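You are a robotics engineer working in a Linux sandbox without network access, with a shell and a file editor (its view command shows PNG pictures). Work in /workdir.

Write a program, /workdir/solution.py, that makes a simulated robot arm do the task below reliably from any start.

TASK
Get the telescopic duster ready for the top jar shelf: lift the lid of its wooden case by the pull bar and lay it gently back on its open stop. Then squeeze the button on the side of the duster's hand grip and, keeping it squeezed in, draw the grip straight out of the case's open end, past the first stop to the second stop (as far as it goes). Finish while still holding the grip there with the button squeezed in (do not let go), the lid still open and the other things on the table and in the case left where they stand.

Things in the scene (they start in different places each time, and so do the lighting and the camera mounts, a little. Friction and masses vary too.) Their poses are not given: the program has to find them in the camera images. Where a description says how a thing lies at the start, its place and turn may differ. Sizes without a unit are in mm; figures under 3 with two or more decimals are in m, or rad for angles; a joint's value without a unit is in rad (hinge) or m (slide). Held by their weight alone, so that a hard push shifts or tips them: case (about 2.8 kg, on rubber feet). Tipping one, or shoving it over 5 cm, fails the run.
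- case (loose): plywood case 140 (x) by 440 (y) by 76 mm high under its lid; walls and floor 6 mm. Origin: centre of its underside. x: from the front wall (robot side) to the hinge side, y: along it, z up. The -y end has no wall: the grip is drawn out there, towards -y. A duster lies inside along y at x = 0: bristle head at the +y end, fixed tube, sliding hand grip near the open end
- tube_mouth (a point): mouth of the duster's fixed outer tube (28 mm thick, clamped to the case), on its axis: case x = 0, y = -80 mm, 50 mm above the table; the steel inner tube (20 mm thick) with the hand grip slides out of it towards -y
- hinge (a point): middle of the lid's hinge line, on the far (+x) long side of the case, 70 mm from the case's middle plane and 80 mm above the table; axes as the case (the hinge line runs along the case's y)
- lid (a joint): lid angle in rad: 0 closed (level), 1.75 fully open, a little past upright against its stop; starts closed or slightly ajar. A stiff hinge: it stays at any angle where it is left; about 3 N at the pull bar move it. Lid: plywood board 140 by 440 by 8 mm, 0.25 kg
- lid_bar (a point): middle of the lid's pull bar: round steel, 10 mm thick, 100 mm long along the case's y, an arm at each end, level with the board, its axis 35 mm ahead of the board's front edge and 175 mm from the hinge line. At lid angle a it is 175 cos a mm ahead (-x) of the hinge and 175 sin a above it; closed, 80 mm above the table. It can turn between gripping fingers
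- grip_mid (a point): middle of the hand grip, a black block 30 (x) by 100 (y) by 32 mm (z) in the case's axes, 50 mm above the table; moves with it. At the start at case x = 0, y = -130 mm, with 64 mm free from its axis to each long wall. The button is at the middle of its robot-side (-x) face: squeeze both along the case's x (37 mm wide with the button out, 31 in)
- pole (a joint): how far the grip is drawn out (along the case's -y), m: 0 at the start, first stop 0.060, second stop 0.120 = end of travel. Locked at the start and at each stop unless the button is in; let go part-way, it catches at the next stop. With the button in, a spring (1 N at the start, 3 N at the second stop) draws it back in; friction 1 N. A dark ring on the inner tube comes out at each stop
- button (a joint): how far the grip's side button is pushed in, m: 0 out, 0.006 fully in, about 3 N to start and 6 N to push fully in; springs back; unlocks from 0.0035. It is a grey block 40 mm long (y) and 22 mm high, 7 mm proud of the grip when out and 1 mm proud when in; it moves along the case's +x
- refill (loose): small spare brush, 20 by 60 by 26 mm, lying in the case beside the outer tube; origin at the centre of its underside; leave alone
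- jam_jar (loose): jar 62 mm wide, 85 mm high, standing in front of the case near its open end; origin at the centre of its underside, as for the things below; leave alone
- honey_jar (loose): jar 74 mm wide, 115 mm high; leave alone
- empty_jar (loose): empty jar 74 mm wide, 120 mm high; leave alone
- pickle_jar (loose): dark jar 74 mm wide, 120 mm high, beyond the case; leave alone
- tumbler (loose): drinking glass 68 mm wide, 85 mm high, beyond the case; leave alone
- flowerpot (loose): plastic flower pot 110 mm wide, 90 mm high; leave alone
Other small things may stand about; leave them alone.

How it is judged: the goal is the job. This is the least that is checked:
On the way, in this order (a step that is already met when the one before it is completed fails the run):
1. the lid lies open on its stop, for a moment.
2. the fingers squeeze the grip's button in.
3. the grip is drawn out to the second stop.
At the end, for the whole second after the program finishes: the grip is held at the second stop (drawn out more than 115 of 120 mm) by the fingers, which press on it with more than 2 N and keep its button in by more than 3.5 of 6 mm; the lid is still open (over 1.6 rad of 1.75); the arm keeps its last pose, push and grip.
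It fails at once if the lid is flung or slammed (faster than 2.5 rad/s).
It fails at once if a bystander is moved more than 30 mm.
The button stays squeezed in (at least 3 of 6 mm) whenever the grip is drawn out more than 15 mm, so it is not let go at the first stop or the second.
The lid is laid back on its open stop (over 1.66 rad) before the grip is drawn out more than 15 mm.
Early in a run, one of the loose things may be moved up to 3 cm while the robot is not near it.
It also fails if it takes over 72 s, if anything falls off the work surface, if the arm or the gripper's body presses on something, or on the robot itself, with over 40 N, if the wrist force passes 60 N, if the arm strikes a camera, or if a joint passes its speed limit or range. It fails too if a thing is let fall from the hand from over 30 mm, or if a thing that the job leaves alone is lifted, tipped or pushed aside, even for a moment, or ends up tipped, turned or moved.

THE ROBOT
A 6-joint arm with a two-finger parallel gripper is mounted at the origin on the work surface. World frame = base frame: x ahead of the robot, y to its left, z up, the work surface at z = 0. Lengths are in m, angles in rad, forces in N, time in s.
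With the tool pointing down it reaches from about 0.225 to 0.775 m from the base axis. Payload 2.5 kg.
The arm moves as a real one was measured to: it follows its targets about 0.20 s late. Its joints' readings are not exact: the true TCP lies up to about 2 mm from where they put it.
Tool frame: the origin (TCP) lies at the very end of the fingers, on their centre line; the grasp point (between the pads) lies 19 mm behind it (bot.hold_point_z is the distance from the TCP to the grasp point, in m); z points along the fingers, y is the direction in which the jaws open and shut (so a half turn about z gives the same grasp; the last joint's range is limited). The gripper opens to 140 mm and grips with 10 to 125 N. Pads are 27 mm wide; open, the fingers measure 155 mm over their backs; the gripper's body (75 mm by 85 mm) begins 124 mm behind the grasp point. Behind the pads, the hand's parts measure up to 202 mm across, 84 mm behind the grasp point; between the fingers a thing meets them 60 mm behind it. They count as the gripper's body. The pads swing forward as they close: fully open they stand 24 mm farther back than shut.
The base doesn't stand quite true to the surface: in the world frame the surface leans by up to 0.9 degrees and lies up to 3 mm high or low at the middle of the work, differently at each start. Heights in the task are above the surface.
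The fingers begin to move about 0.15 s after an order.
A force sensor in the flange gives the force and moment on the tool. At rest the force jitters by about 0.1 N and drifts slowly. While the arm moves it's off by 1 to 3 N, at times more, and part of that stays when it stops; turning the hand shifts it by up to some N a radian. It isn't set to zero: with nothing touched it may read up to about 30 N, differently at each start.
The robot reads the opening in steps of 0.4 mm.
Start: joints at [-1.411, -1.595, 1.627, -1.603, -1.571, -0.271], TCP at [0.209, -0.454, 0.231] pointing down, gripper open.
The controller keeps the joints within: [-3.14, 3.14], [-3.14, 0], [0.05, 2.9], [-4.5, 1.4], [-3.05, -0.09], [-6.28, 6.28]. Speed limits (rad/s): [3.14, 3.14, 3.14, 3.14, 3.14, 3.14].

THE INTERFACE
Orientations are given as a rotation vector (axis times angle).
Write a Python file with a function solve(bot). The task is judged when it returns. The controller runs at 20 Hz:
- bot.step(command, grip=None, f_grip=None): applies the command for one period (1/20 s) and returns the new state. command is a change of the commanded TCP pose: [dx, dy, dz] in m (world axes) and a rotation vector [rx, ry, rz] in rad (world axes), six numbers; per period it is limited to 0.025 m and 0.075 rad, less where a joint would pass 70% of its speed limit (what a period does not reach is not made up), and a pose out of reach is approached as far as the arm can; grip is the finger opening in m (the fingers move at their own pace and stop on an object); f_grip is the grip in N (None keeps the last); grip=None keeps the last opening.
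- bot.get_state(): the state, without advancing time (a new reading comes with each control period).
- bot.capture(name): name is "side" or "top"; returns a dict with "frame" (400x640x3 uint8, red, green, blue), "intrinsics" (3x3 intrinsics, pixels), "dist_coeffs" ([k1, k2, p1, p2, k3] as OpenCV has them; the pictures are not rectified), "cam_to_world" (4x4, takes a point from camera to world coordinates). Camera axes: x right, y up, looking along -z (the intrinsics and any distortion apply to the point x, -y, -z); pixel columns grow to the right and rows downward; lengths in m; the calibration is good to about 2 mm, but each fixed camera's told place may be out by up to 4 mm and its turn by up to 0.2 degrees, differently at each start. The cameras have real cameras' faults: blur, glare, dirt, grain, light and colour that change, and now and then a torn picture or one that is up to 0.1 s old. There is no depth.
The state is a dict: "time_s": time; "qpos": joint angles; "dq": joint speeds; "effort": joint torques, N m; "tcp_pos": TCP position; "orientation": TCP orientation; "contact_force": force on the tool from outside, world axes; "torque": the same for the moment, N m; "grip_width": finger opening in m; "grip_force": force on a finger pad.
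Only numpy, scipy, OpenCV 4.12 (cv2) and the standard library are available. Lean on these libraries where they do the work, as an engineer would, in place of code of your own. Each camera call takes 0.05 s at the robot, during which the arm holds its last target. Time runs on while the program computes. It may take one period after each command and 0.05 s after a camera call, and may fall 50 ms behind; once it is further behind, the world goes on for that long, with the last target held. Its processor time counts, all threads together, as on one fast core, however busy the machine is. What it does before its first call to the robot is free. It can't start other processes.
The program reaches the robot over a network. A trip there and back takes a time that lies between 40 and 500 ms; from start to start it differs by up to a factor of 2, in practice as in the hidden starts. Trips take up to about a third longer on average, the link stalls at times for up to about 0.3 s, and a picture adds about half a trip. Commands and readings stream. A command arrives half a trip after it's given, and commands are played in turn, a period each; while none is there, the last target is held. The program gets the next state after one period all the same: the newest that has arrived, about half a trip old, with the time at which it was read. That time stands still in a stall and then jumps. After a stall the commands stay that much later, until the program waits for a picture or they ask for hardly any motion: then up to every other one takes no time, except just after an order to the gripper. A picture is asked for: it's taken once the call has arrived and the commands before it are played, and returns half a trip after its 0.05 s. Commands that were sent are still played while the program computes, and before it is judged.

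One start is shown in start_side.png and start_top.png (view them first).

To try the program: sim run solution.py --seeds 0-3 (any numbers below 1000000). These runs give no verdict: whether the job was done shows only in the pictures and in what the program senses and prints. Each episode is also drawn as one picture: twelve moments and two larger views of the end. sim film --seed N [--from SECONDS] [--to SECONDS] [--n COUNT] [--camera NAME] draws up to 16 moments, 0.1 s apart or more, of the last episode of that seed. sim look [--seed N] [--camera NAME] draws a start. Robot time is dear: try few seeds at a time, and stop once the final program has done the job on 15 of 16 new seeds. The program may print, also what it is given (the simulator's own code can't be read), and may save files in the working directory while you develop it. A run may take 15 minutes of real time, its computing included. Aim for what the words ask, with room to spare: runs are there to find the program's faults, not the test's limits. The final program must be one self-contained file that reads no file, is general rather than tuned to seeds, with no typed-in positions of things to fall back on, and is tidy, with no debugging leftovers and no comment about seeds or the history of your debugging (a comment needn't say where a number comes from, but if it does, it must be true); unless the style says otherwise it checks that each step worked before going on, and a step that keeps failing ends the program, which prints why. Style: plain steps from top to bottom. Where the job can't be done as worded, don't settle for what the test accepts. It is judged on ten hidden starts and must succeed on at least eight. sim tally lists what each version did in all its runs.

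View /workdir/start_side.png

View /workdir/start_top.png

```bash
cd /workdir; ls -la; sim --help; sim run --help; sim look --help; sim film --help; nproc; python3 -V
```

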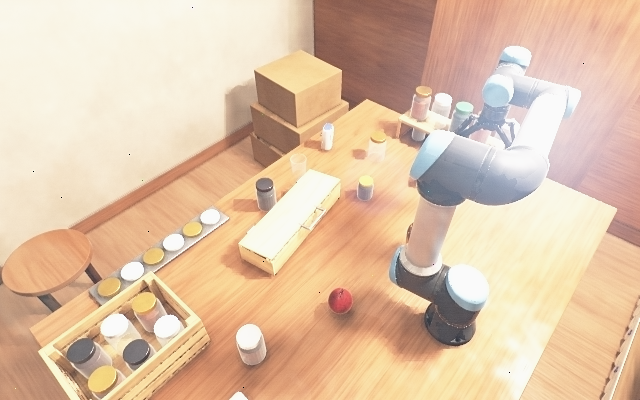

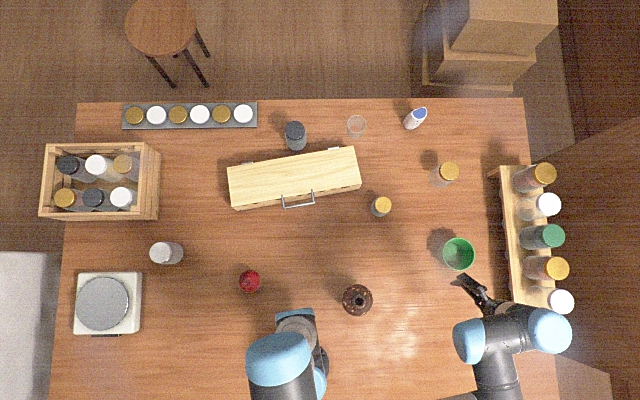

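```text
total 872
drwxr-xr-x  3 agent agent   4096 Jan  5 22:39 .
drwxr-xr-x 23 root  root    4096 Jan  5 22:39 ..
drwxr-xr-x  2 agent agent   4096 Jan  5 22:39 pics
-rw-r--r--  1 agent agent 346595 Jan  1  1970 start_side.png
-rw-r--r--  1 agent agent 531497 Jan  1  1970 start_top.png
usage: sim [-h] {run,look,film,tally} ...

positional arguments:
  {run,look,film,tally}

options:
  -h, --help            show this help message and exit
usage: sim run [-h] [--seeds SEEDS] [--film] program

positional arguments:
  program

options:
  -h, --help     show this help message and exit
  --seeds SEEDS
  --film
usage: sim look [-h] [--seed SEED] [--camera CAMERA]

options:
  -h, --help       show this help message and exit
  --seed SEED
  --camera CAMERA
usage: sim film [-h] [--seed SEED] [--from START] [--to STOP] [--n N]
                [--camera CAMERA]

options:
  -h, --help       show this help message and exit
  --seed SEED
  --from START
  --to STOP
  --n N
  --camera CAMERA
4
Python 3.13.15
```

```bash
cd /workdir; sim tally; sim look --seed 1; sim look --seed 2 --camera top; ls pics; python3 -c "import cv2,scipy,numpy;print(cv2.__version__,scipy.__version__,numpy.__version__)"; python3 -c "import matplotlib"
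```

```text
no runs yet
picture: /workdir/pics/look_1.png
picture: /workdir/pics/look_2.png
look_1.png
look_2.png
4.12.0 1.16.1 2.3.5
Traceback (most recent call last):
  File "<string>", line 1, in <module>
    import matplotlib
ModuleNotFoundError: No module named 'matplotlib'
```

View /workdir/pics/look_1.png

View /workdir/pics/look_2.png

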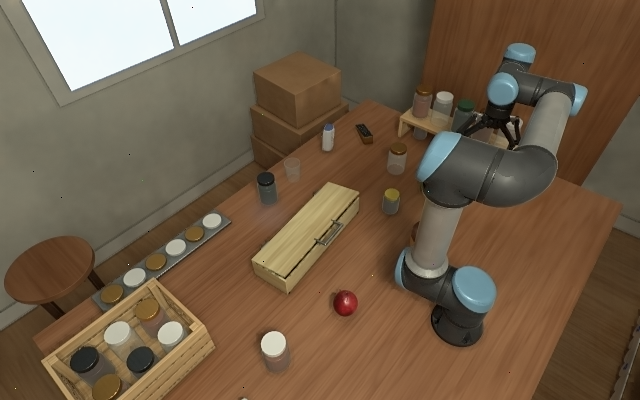

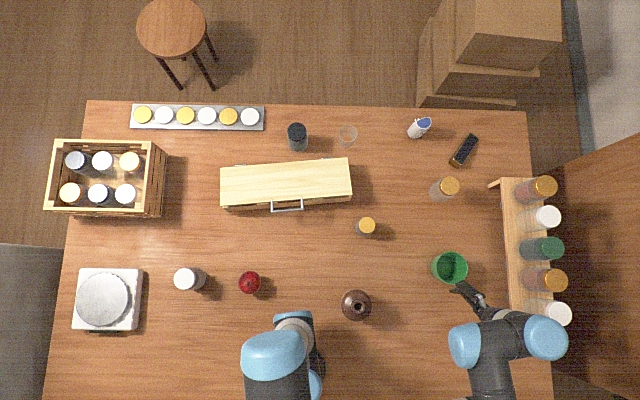

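```bash
cd /workdir; mkdir -p data; cat > cap.py <<'E'
import numpy as np, pickle, time
def solve(bot):
    s=bot.get_state()
    d={'state':s,'top':[],'side':[]}
    for i in range(3):
        for n in ('top','side'):
            d[n].append(bot.capture(n))
    print(s, bot.hold_point_z, bot.step(np.zeros(6))['time_s'])
    for n in('top','side'):
        print({k:np.round(v,3).tolist() for k,v in d[n][0].items() if k!='frame'})
    pickle.dump(d,open('/workdir/data/cap_%d.pkl'%(time.time()*1000),'wb'))
E
sim run cap.py --seeds 0-1; ls data pics
```

```text
seed 0: ran (2.15 s)
  peaks (forces smoothed over 0.04 s; joint_speed as a share of its limit): {'wrist_N': 0.02, 'joint_speed': 0.0}
  printed:
    {'time_s': 0.0, 'qpos': array([-1.411332, -1.594512,  1.627248, -1.603488, -1.5708  , -0.271368]), 'dq': array([ 0.00081345, -0.00015771, -0.00023388, -0.00101859, -0.00061469,
           -0.0003453 ]), 'effort': array([-1.48478044e-01, -2.22734457e+01, -2.37321772e+01, -2.66159629e+00,
            2.33999312e-03,  2.50162328e-03]), 'tcp_pos': array([ 0.2087869 , -0.45430741,  0.23117984]), 'orientation': array([-2.64491467e+00,  1.69523996e+00,  5.07054945e-05]), 'contact_force': array([  3.77323915,   7.01993317, -11.74357338]), 'torque': array([ 0.22150763, -0.01684351,  0.06263953]), 'grip_force': 0.0, 'grip_width': 0.140096} 0.0188 0.775
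    {'intrinsics': [[362.4, 0.0, 322.308], [0.0, 361.933, 199.475], [0.0, 0.0, 1.0]], 'dist_coeffs': [-0.054, 0.061, -0.001, -0.0, -0.021], 'cam_to_world': [[-0.006, 0.981, -0.191, 0.334], [-1.0, -0.007, -0.005, -0.063], [-0.007, 0.191, 0.981, 1.267], [0.0, 0.0, 0.0, 1.0]]}
    {'intrinsics': [[397.3, 0.0, 322.7], [0.0, 397.3, 207.2], [0.0, 0.0, 1.0]], 'dist_coeffs': [0.029, 0.0, 0.0, 0.0, 0.0], 'cam_to_world': [[-0.741, 0.493, -0.455, -0.076], [-0.671, -0.538, 0.51, 0.661], [0.006, 0.683, 0.73, 1.121], [0.0, 0.0, 0.0, 1.0]]}
seed 1: ran (2.08 s)
  peaks (forces smoothed over 0.04 s; joint_speed as a share of its limit): {'wrist_N': 0.03, 'joint_speed': 0.0}
  printed:
    {'time_s': 0.0, 'qpos': array([-1.411296, -1.594488,  1.627212, -1.603524, -1.570788, -0.271284]), 'dq': array([-4.84706790e-05,  6.48413961e-05, -9.31441665e-04,  6.34020245e-04,
            1.47811925e-03,  6.92517660e-04]), 'effort': array([ 2.75325366e-01, -2.25865248e+01, -2.37098694e+01, -2.64698414e+00,
            3.52684274e-02,  5.88643866e-03]), 'tcp_pos': array([ 0.2088116 , -0.45432576,  0.23118958]), 'orientation': array([-2.64489738e+00,  1.69531843e+00, -1.35965689e-05]), 'contact_force': array([ 0.98122427, -6.85788572, -3.03270669]), 'torque': array([0.0295021 , 0.01207071, 0.00493855]), 'grip_force': 0.0, 'grip_width': 0.140096} 0.0188 0.7333
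    {'intrinsics': [[362.4, 0.0, 322.308], [0.0, 361.933, 199.475], [0.0, 0.0, 1.0]], 'dist_coeffs': [-0.054, 0.061, -0.001, -0.0, -0.021], 'cam_to_world': [[-0.041, 0.981, -0.187, 0.335], [-0.999, -0.042, 0.001, -0.041], [-0.007, 0.187, 0.982, 1.29], [0.0, 0.0, 0.0, 1.0]]}
    {'intrinsics': [[397.3, 0.0, 322.7], [0.0, 397.3, 207.2], [0.0, 0.0, 1.0]], 'dist_coeffs': [0.029, 0.0, 0.0, 0.0, 0.0], 'cam_to_world': [[-0.763, 0.473, -0.441, -0.062], [-0.647, -0.563, 0.514, 0.686], [-0.005, 0.678, 0.735, 1.133], [0.0, 0.0, 0.0, 1.0]]}
seed 0 drawn, picture: /workdir/pics/film_2_0.png
seed 1 drawn, picture: /workdir/pics/film_2_1.png
2 run
data:
cap_1799214405680.pkl
cap_1799214406986.pkl

pics:
film_2_0.png
film_2_1.png
look_1.png
look_2.png
```

```bash
cd /workdir; sim run cap.py --seeds 2-13 | grep -E "^seed.*ran"; cat > view.py <<'E'
import pickle,glob,cv2,numpy as np
fs=sorted(glob.glob('data/cap_*.pkl'))
for n,(x0,y0,x1,y1) in (('top',(200,115,400,240)),('side',(210,160,410,305))):
    T=[cv2.resize(pickle.load(open(f,'rb'))[n][0]['frame'][y0:y1,x0:x1,::-1],None,fx=2.4,fy=2.4,interpolation=cv2.INTER_CUBIC) for f in fs]
    while len(T)%4:T.append(T[0]*0)
    cv2.imwrite(f'pics/m_{n}.png',np.vstack([np.hstack(T[i:i+4]) for i in range(0,len(T),4)]))
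E
python3 view.py
```

View /workdir/pics/m_top.png

View /workdir/pics/m_side.png

```text
seed 2: ran (2.22 s)
seed 3: ran (2.17 s)
seed 4: ran (2.09 s)
seed 5: ran (2.25 s)
seed 6: ran (2.27 s)
seed 7: ran (2.07 s)
seed 8: ran (2.42 s)
seed 9: ran (2.16 s)
seed 10: ran (2.3 s)
seed 11: ran (2.27 s)
seed 12: ran (2.24 s)
seed 13: ran (2.34 s)
```

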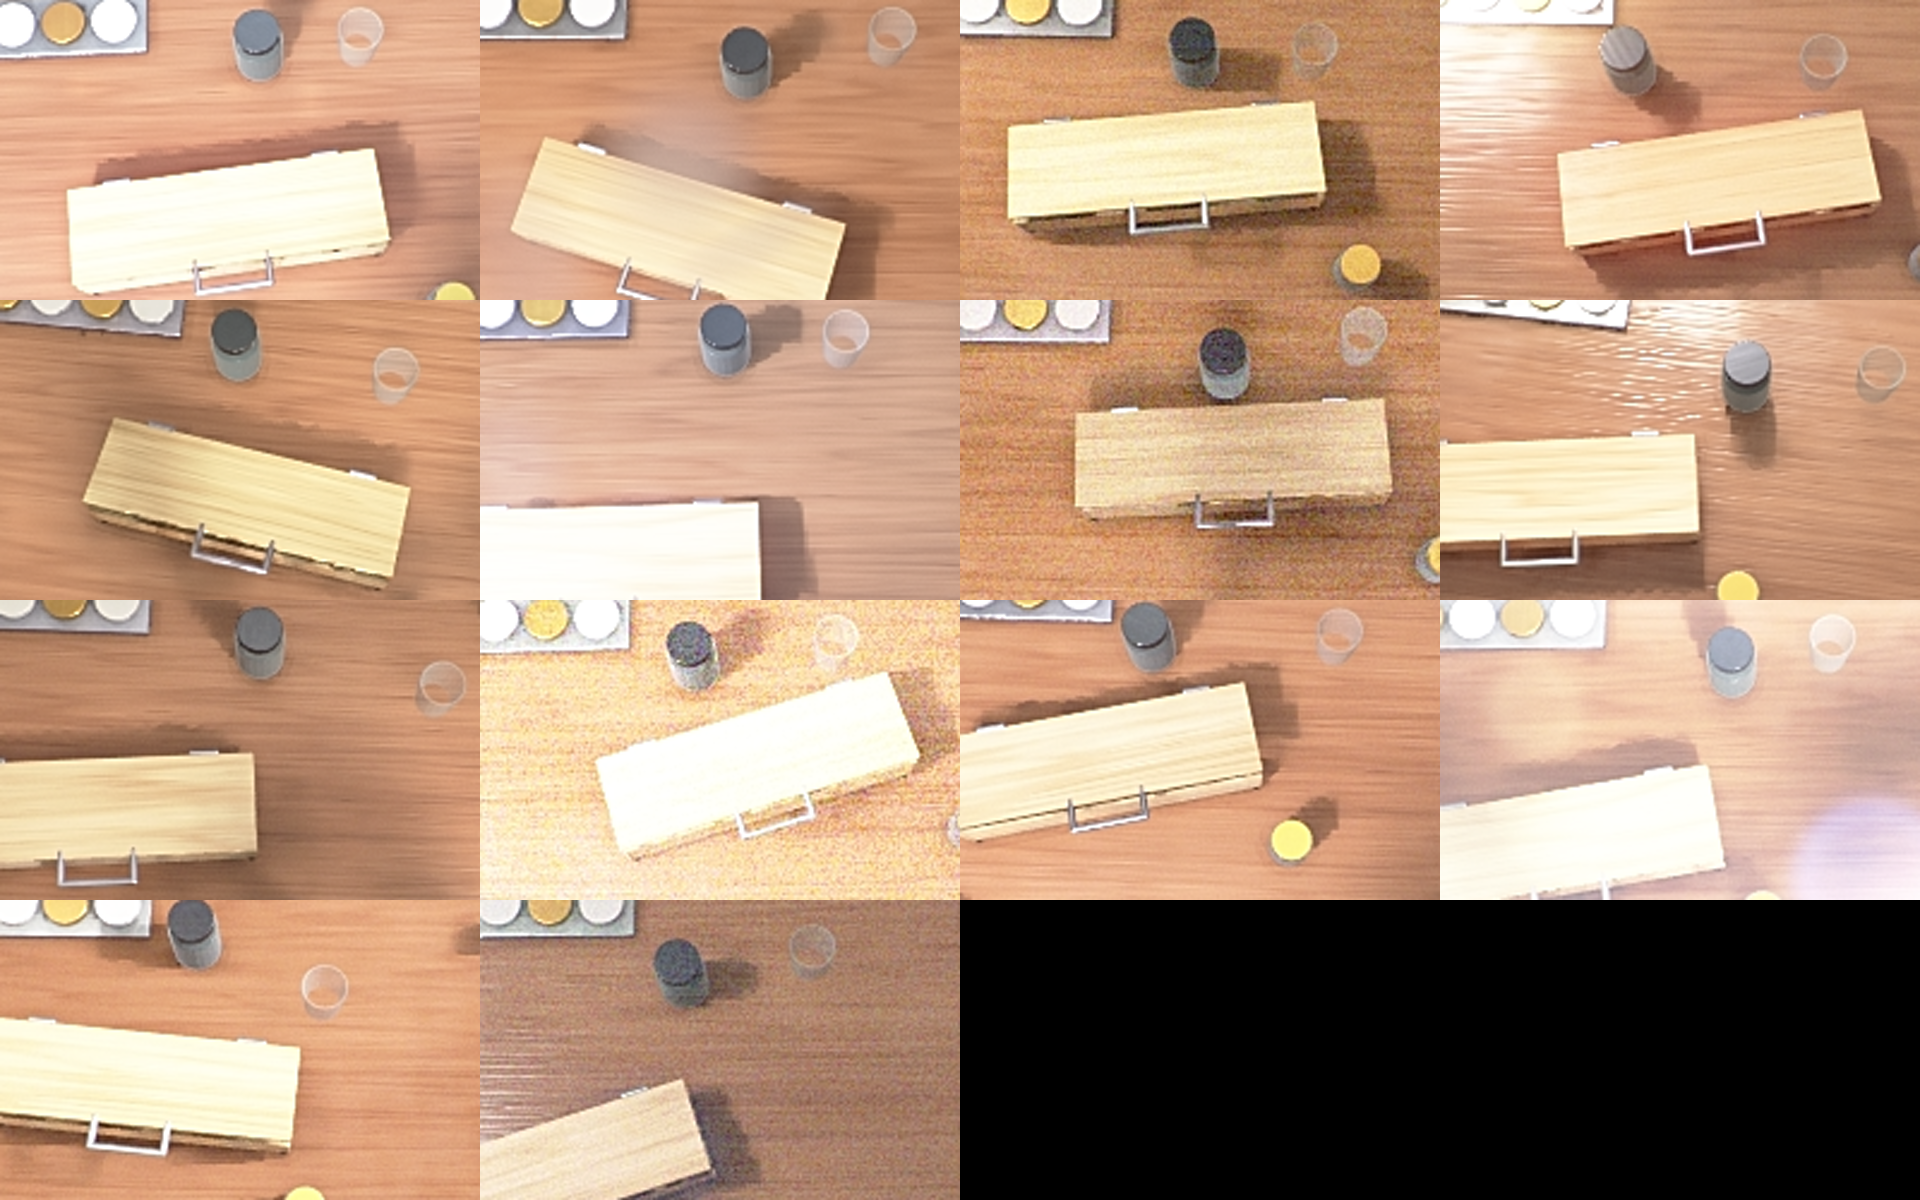

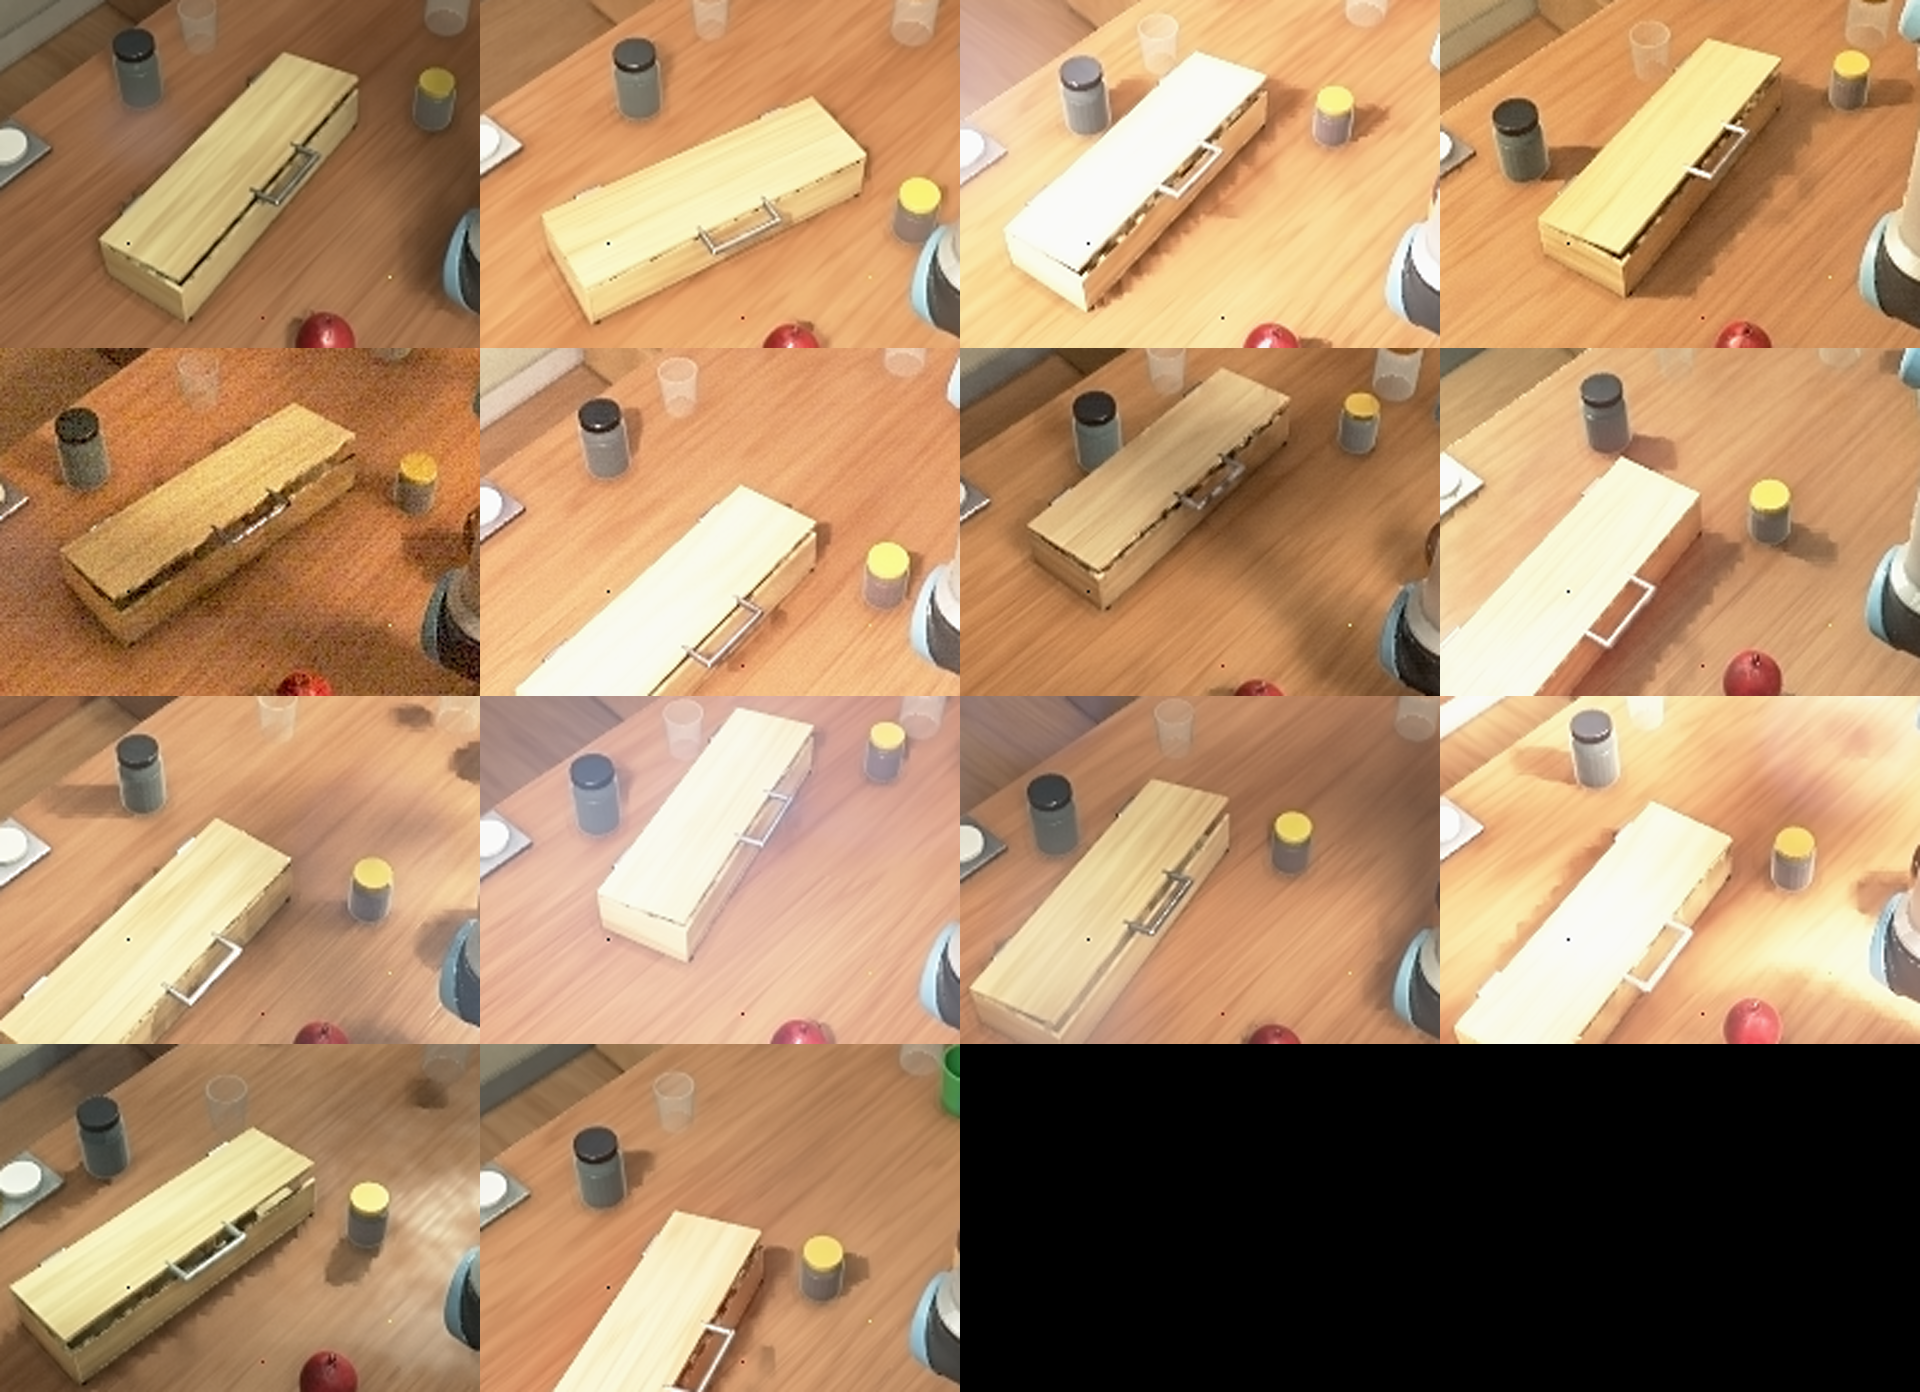

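```bash
cd /workdir; cat > vis.py <<'E'
from dataclasses import dataclass, replace

import cv2
import numpy as np
from scipy.optimize import least_squares
from scipy.spatial.transform import Rotation

CAMERAS = ("top", "side")
UP = np.array([0.0, 0.0, 1.0])

# The case and the duster, in the case's frame (m, rad).
HALF_X, HALF_Y, WALL_TOP = 0.070, 0.220, 0.076
HINGE = np.array([0.070, 0.0, 0.080])
LID_WIDTH, LID_HALF_THICK, LID_STOP = 0.140, 0.004, 1.75
BAR_RADIUS = 0.175
GRIP_MID = np.array([0.0, -0.130, 0.050])
POLE_TRAVEL = 0.120


@dataclass
class Case:
    """Pose of the case in the world, and the angle of its lid."""
    origin: np.ndarray
    yaw: float
    lid: float

    @property
    def axes(self):
        """Rows: the case's x, y and z directions."""
        c, s = np.cos(self.yaw), np.sin(self.yaw)
        return np.array([[c, s, 0.0], [-s, c, 0.0], UP])

    def to_world(self, points):
        return self.origin + np.asarray(points) @ self.axes


def lid_point(angle, radius, y=0.0, out=0.0):
    """Case-frame point of the lid, `radius` from the hinge and `out` above its mid-plane."""
    c, s = np.cos(angle), np.sin(angle)
    return HINGE + [out * s - radius * c, y, out * c + radius * s]


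# ---------------------------------------------------------------- seeing

class View:
    """One camera's picture: the median of a few shots, against grain and torn frames."""

    def __init__(self, shots):
        self.image = np.median([s["frame"] for s in shots], axis=0).astype(np.float32)
        self.intrinsics = np.asarray(shots[0]["intrinsics"], float)
        self.distortion = np.asarray(shots[0]["dist_coeffs"], float)
        pose = np.asarray(shots[0]["cam_to_world"], float)
        self.eye, self.turn = pose[:3, 3], pose[:3, :3] * [1, -1, -1]

    def project(self, points):
        local = (points.reshape(-1, 3) - self.eye) @ self.turn
        pixels, _ = cv2.projectPoints(local, np.zeros(3), np.zeros(3), self.intrinsics, self.distortion)
        return pixels.reshape(points.shape[:-1] + (2,))

    def sample(self, pixels):
        grid = pixels.reshape(len(pixels), -1, 2).astype(np.float32)
        colours = cv2.remap(self.image, grid, None, cv2.INTER_CUBIC, borderMode=cv2.BORDER_REPLICATE)
        return colours.reshape(pixels.shape[:-1] + (3,))


def rough_case(view):
    """Search the arm's workspace for a bright rectangle of the shut lid's size."""
    cell, size = 0.005, 240
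    corner = np.array([-0.1, -0.6])
    xy = corner + cell * np.stack(np.meshgrid(np.arange(size), np.arange(size)), axis=-1)
    plane = np.dstack([xy, np.full((size, size), HINGE[2] + LID_HALF_THICK)])
    plan = view.sample(view.project(plane))[..., 1:].mean(axis=-1)
    plan = cv2.GaussianBlur(plan, (0, 0), 1.0)
    nx, ny = round(HALF_X / cell), round(HALF_Y / cell)
    found = []
    for yaw in np.arange(-0.9, 0.9, 0.02):
        warp = cv2.getRotationMatrix2D((size / 2, size / 2), np.degrees(yaw), 1.0)
        turned = cv2.warpAffine(plan, warp, (size, size), borderMode=cv2.BORDER_REPLICATE)
        rise_y, rise_x = (np.tanh(g / 6.0) for g in np.gradient(turned))
        sides, ends = cv2.blur(rise_x, (1, 2 * ny + 1)), cv2.blur(rise_y, (2 * nx + 1, 1))
        score = (0.5 * np.roll(sides, nx, 1) - 1.5 * np.roll(sides, -nx, 1)
                 + np.roll(ends, ny, 0) - np.roll(ends, -ny, 0))
        _, best, _, where = cv2.minMaxLoc(score)
        centre = corner + cell * (cv2.invertAffineTransform(warp) @ [*where, 1.0])
        found.append((best, Case(np.append(centre, 0.0), yaw, 0.0)))
    return max(found, key=lambda f: f[0])[1]


def case_edges(lid, eye):
    """Short pieces (n, 2, 3) of the edges that stand out as seen from `eye`, all in the case's frame."""
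    def on_lid(radius, y, out):
        return lid_point(lid, radius, y, out)

    face = LID_HALF_THICK if lid < 1.0 else -LID_HALF_THICK
    lines = [([-HALF_X, -HALF_Y, 0.002], [-HALF_X, HALF_Y, 0.002], 8),
             (on_lid(LID_WIDTH, -HALF_Y, LID_HALF_THICK), on_lid(LID_WIDTH, HALF_Y, LID_HALF_THICK), 10)]
    for y in (-HALF_Y, HALF_Y):
        lines.append((on_lid(0.0, y, face), on_lid(LID_WIDTH, y, face), 5))
    if lid < 1.0:
        lines.append((on_lid(0.0, -HALF_Y, face), on_lid(0.0, HALF_Y, face), 12))
    else:
        lines.append(([0.006 - HALF_X, -HALF_Y, WALL_TOP], [0.006 - HALF_X, HALF_Y, WALL_TOP], 8))
    if eye[1] > 0.4:
        lines += [([-HALF_X, HALF_Y, 0.002], [HALF_X, HALF_Y, 0.002], 4),
                  ([HALF_X, HALF_Y, 0.0], [HALF_X, HALF_Y, WALL_TOP], 2),
                  ([-HALF_X, -HALF_Y, 0.0], [-HALF_X, -HALF_Y, WALL_TOP], 2)]
    knots = [np.linspace(a, b, n + 1) for a, b, n in lines]
    return np.concatenate([np.stack([k[:-1], k[1:]], axis=1) for k in knots])


def find_edges(view, ends, reach):
    """For each piece (its ends in pixels), the clearest parallel edge within `reach` pixels.

    Returns a point on it, its normal and a weight from 0 to 1."""
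    along = ends[:, 1] - ends[:, 0]
    normal = along[:, ::-1] * [1, -1] / np.linalg.norm(along, axis=1, keepdims=True)
    offsets = np.arange(-reach - 0.75, reach + 0.76, 0.25)
    spots = ends[:, None, 0] + np.linspace(0.1, 0.9, 10)[:, None] * along[:, None]
    profile = view.sample(spots[:, :, None] + offsets[:, None] * normal[:, None, None]).mean(axis=1)
    contrast = np.linalg.norm(profile[:, 4:] - profile[:, :-4], axis=-1)
    is_peak = (contrast[:, 1:-1] >= contrast[:, :-2]) & (contrast[:, 1:-1] >= contrast[:, 2:])
    contrast, offsets = contrast[:, 1:-1] * is_peak, offsets[3:-3]
    best = np.argmax(contrast * np.exp(-0.5 * (offsets / reach) ** 2), axis=1)
    weight = np.tanh(contrast[np.arange(len(best)), best] / 25.0)
    return ends.mean(axis=1) + offsets[best, None] * normal, normal, weight


def fit_case(views, guess):
    """Fit the case's edges to all views. Returns the case and the share of its edges that match."""
    # Unknowns: origin, yaw, lid angle, and a small shift of each camera.
    p = np.r_[guess.origin, guess.yaw, guess.lid, np.zeros(3 * len(views))]

    def predicted(p):
        case = Case(p[:3], p[3], p[4])
        return [v.project(case.to_world(case_edges(case.lid, v.eye)) + shift)
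                for v, shift in zip(views, p[5:].reshape(-1, 3))]

    def misses(p):
        return np.sum((np.concatenate(predicted(p)).mean(axis=1) - point) * normal, axis=1)

    def residuals(p):
        return np.r_[weight * misses(p) / 0.5, p[2] / 0.003, p[5:] / 0.004]

    for reach in (6.0, 4.0, 2.5, 1.5):
        edges = [find_edges(v, ends, reach) for v, ends in zip(views, predicted(p))]
        point, normal, weight = (np.concatenate(part) for part in zip(*edges))
        p = least_squares(residuals, p, loss="soft_l1", x_scale=0.01, max_nfev=8).x
    fit_case.dbg=(p,predicted(p),edges)
    return Case(p[:3], p[3], p[4]), np.mean(weight * (np.abs(misses(p)) < 0.7))
E
cat > tv.py <<'E'
import pickle,glob,time
from vis import *
def overlay(views,dbg,S=3):
    out=[]
    for v,ends,(pt,n,w) in zip(views,dbg[1],dbg[2]):
        c=ends.reshape(-1,2); c=((c.min(0)+c.max(0))/2).astype(int); o=c-[80,65]
        im=cv2.resize(v.image[o[1]:o[1]+130,o[0]:o[0]+160,::-1].astype(np.uint8),None,fx=S,fy=S,interpolation=cv2.INTER_CUBIC)
        f=lambda q:tuple((((q-o+.5)*S-.5)*16).astype(int).tolist())
        for e in ends: cv2.line(im,f(e[0]*.8+e[1]*.2),f(e[1]*.8+e[0]*.2),(255,0,0),1,cv2.LINE_AA,4)
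        for q,ww in zip(pt,w):
            if ww>.3: cv2.circle(im,f(q),20,(0,0,255),-1,cv2.LINE_AA,4)
        out.append(im)
    return out
if __name__=='__main__':
  T=[]
  for f in sorted(glob.glob('data/cap_*.pkl')):
    d=pickle.load(open(f,'rb')); t=time.process_time()
    views=[View(d[n]) for n in CAMERAS]; g=rough_case(views[0]); t1=time.process_time()-t
    R=[]
    for a in (0,.07,.14):
        c,q=fit_case(views,replace(g,lid=a)); R.append((q,c,fit_case.dbg))
    q,c,dbg=max(R,key=lambda r:r[0])
    print(g.origin.round(3),round(g.yaw,2),c.origin.round(4),round(c.yaw,3),[(round(float(r[1].lid),3),round(float(r[0]),2)) for r in R],(dbg[0][5:]*1e3).round(1),round(t1,2),round(time.process_time()-t,2))
    T+=overlay(views,dbg)
  for k in (0,1):
    U=T[16*k:16*k+16]
    cv2.imwrite(f'pics/o{k}.png',np.vstack([np.hstack(U[i:i+4]) for i in range(0,len(U),4)]))
E
python3 tv.py
```

View /workdir/pics/o0.png

```text
[0.545 0.055 0.   ] 0.1 [0.5492 0.05   0.0008] 0.098 [(0.06, 0.84), (0.122, 0.93), (0.126, 0.94)] [-0.2  3.8  3.4  0.2 -3.8 -1.2] 0.12 0.4
[0.535 0.078 0.   ] -0.3 [0.5283 0.0764 0.0011] -0.295 [(0.004, 0.85), (0.005, 0.85), (0.005, 0.85)] [ 2.   0.5  8.1 -2.  -0.5 -1.9] 0.11 0.41
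[0.628 0.073 0.   ] 0.1 [0.627  0.0757 0.0022] 0.105 [(0.142, 0.98), (0.142, 0.98), (0.142, 0.98)] [-0.9 -2.3  3.7  0.9  2.3  0.4] 0.11 0.35
[ 0.581 -0.002  0.   ] 0.16 [ 0.5782 -0.0011  0.0008] 0.171 [(0.134, 0.97), (0.134, 0.97), (0.134, 0.97)] [ 1.2 -1.6 -0.7 -1.2  1.6  2.5] 0.1 0.35
[0.575 0.028 0.   ] -0.16 [0.569  0.0313 0.001 ] -0.145 [(0.196, 0.94), (0.196, 0.95), (0.197, 0.94)] [ 0.2 -2.3  0.2 -0.2  2.3  1.6] 0.1 0.37
[0.485 0.195 0.   ] 0.0 [0.4834 0.1902 0.0042] 0.016 [(0.073, 0.82), (0.074, 0.81), (0.074, 0.81)] [-0.1 -1.   4.6  0.1  1.   1.4] 0.1 0.4
[ 0.642 -0.027  0.   ] 0.06 [ 0.6429 -0.0228  0.0021] 0.059 [(0.087, 0.93), (0.087, 0.92), (0.087, 0.89)] [-0.5 -1.3  0.8  0.5  1.3  2.8] 0.12 0.4
[0.556 0.245 0.   ] 0.14 [0.5525 0.2441 0.0039] 0.151 [(-0.016, 0.97), (-0.016, 0.97), (-0.017, 0.97)] [-1.6 -2.4  4.   1.6  2.4  1.5] 0.11 0.38
[0.552 0.214 0.   ] 0.06 [0.5481 0.2127 0.0008] 0.072 [(0.029, 0.94), (0.028, 0.94), (0.029, 0.94)] [ 2.1  1.   0.7 -2.1 -1.   0.7] 0.1 0.36
[ 0.637 -0.023  0.   ] 0.28 [ 6.334e-01 -2.120e-02  1.000e-04] 0.283 [(0.105, 0.96), (0.104, 0.94), (0.105, 0.96)] [ 2.7 -3.3  6.3 -2.7  3.3 -5. ] 0.1 0.38
[0.612 0.163 0.   ] 0.22 [6.046e-01 1.622e-01 4.000e-04] 0.216 [(0.054, 0.87), (0.065, 0.84), (0.188, 0.96)] [ 0.5 -2.4  4.5 -0.5  2.4 -2.9] 0.1 0.39
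[0.512 0.21  0.   ] 0.16 [0.5163 0.2124 0.0012] 0.169 [(-0.004, 0.9), (-0.006, 0.91), (-0.002, 0.9)] [-2.6 -2.   0.7  2.6  2.   1.5] 0.1 0.39
[0.597 0.166 0.   ] -0.1 [0.5919 0.1679 0.0024] -0.087 [(0.174, 0.94), (0.173, 0.94), (0.174, 0.94)] [ 0.7 -2.8  1.7 -0.7  2.8  2. ] 0.1 0.38
[0.465 0.282 0.   ] 0.3 [0.4594 0.2736 0.0011] 0.31 [(0.179, 0.91), (0.181, 0.91), (0.179, 0.91)] [ 2.7  0.2  3.4 -2.7 -0.2 -0.7] 0.11 0.4
```

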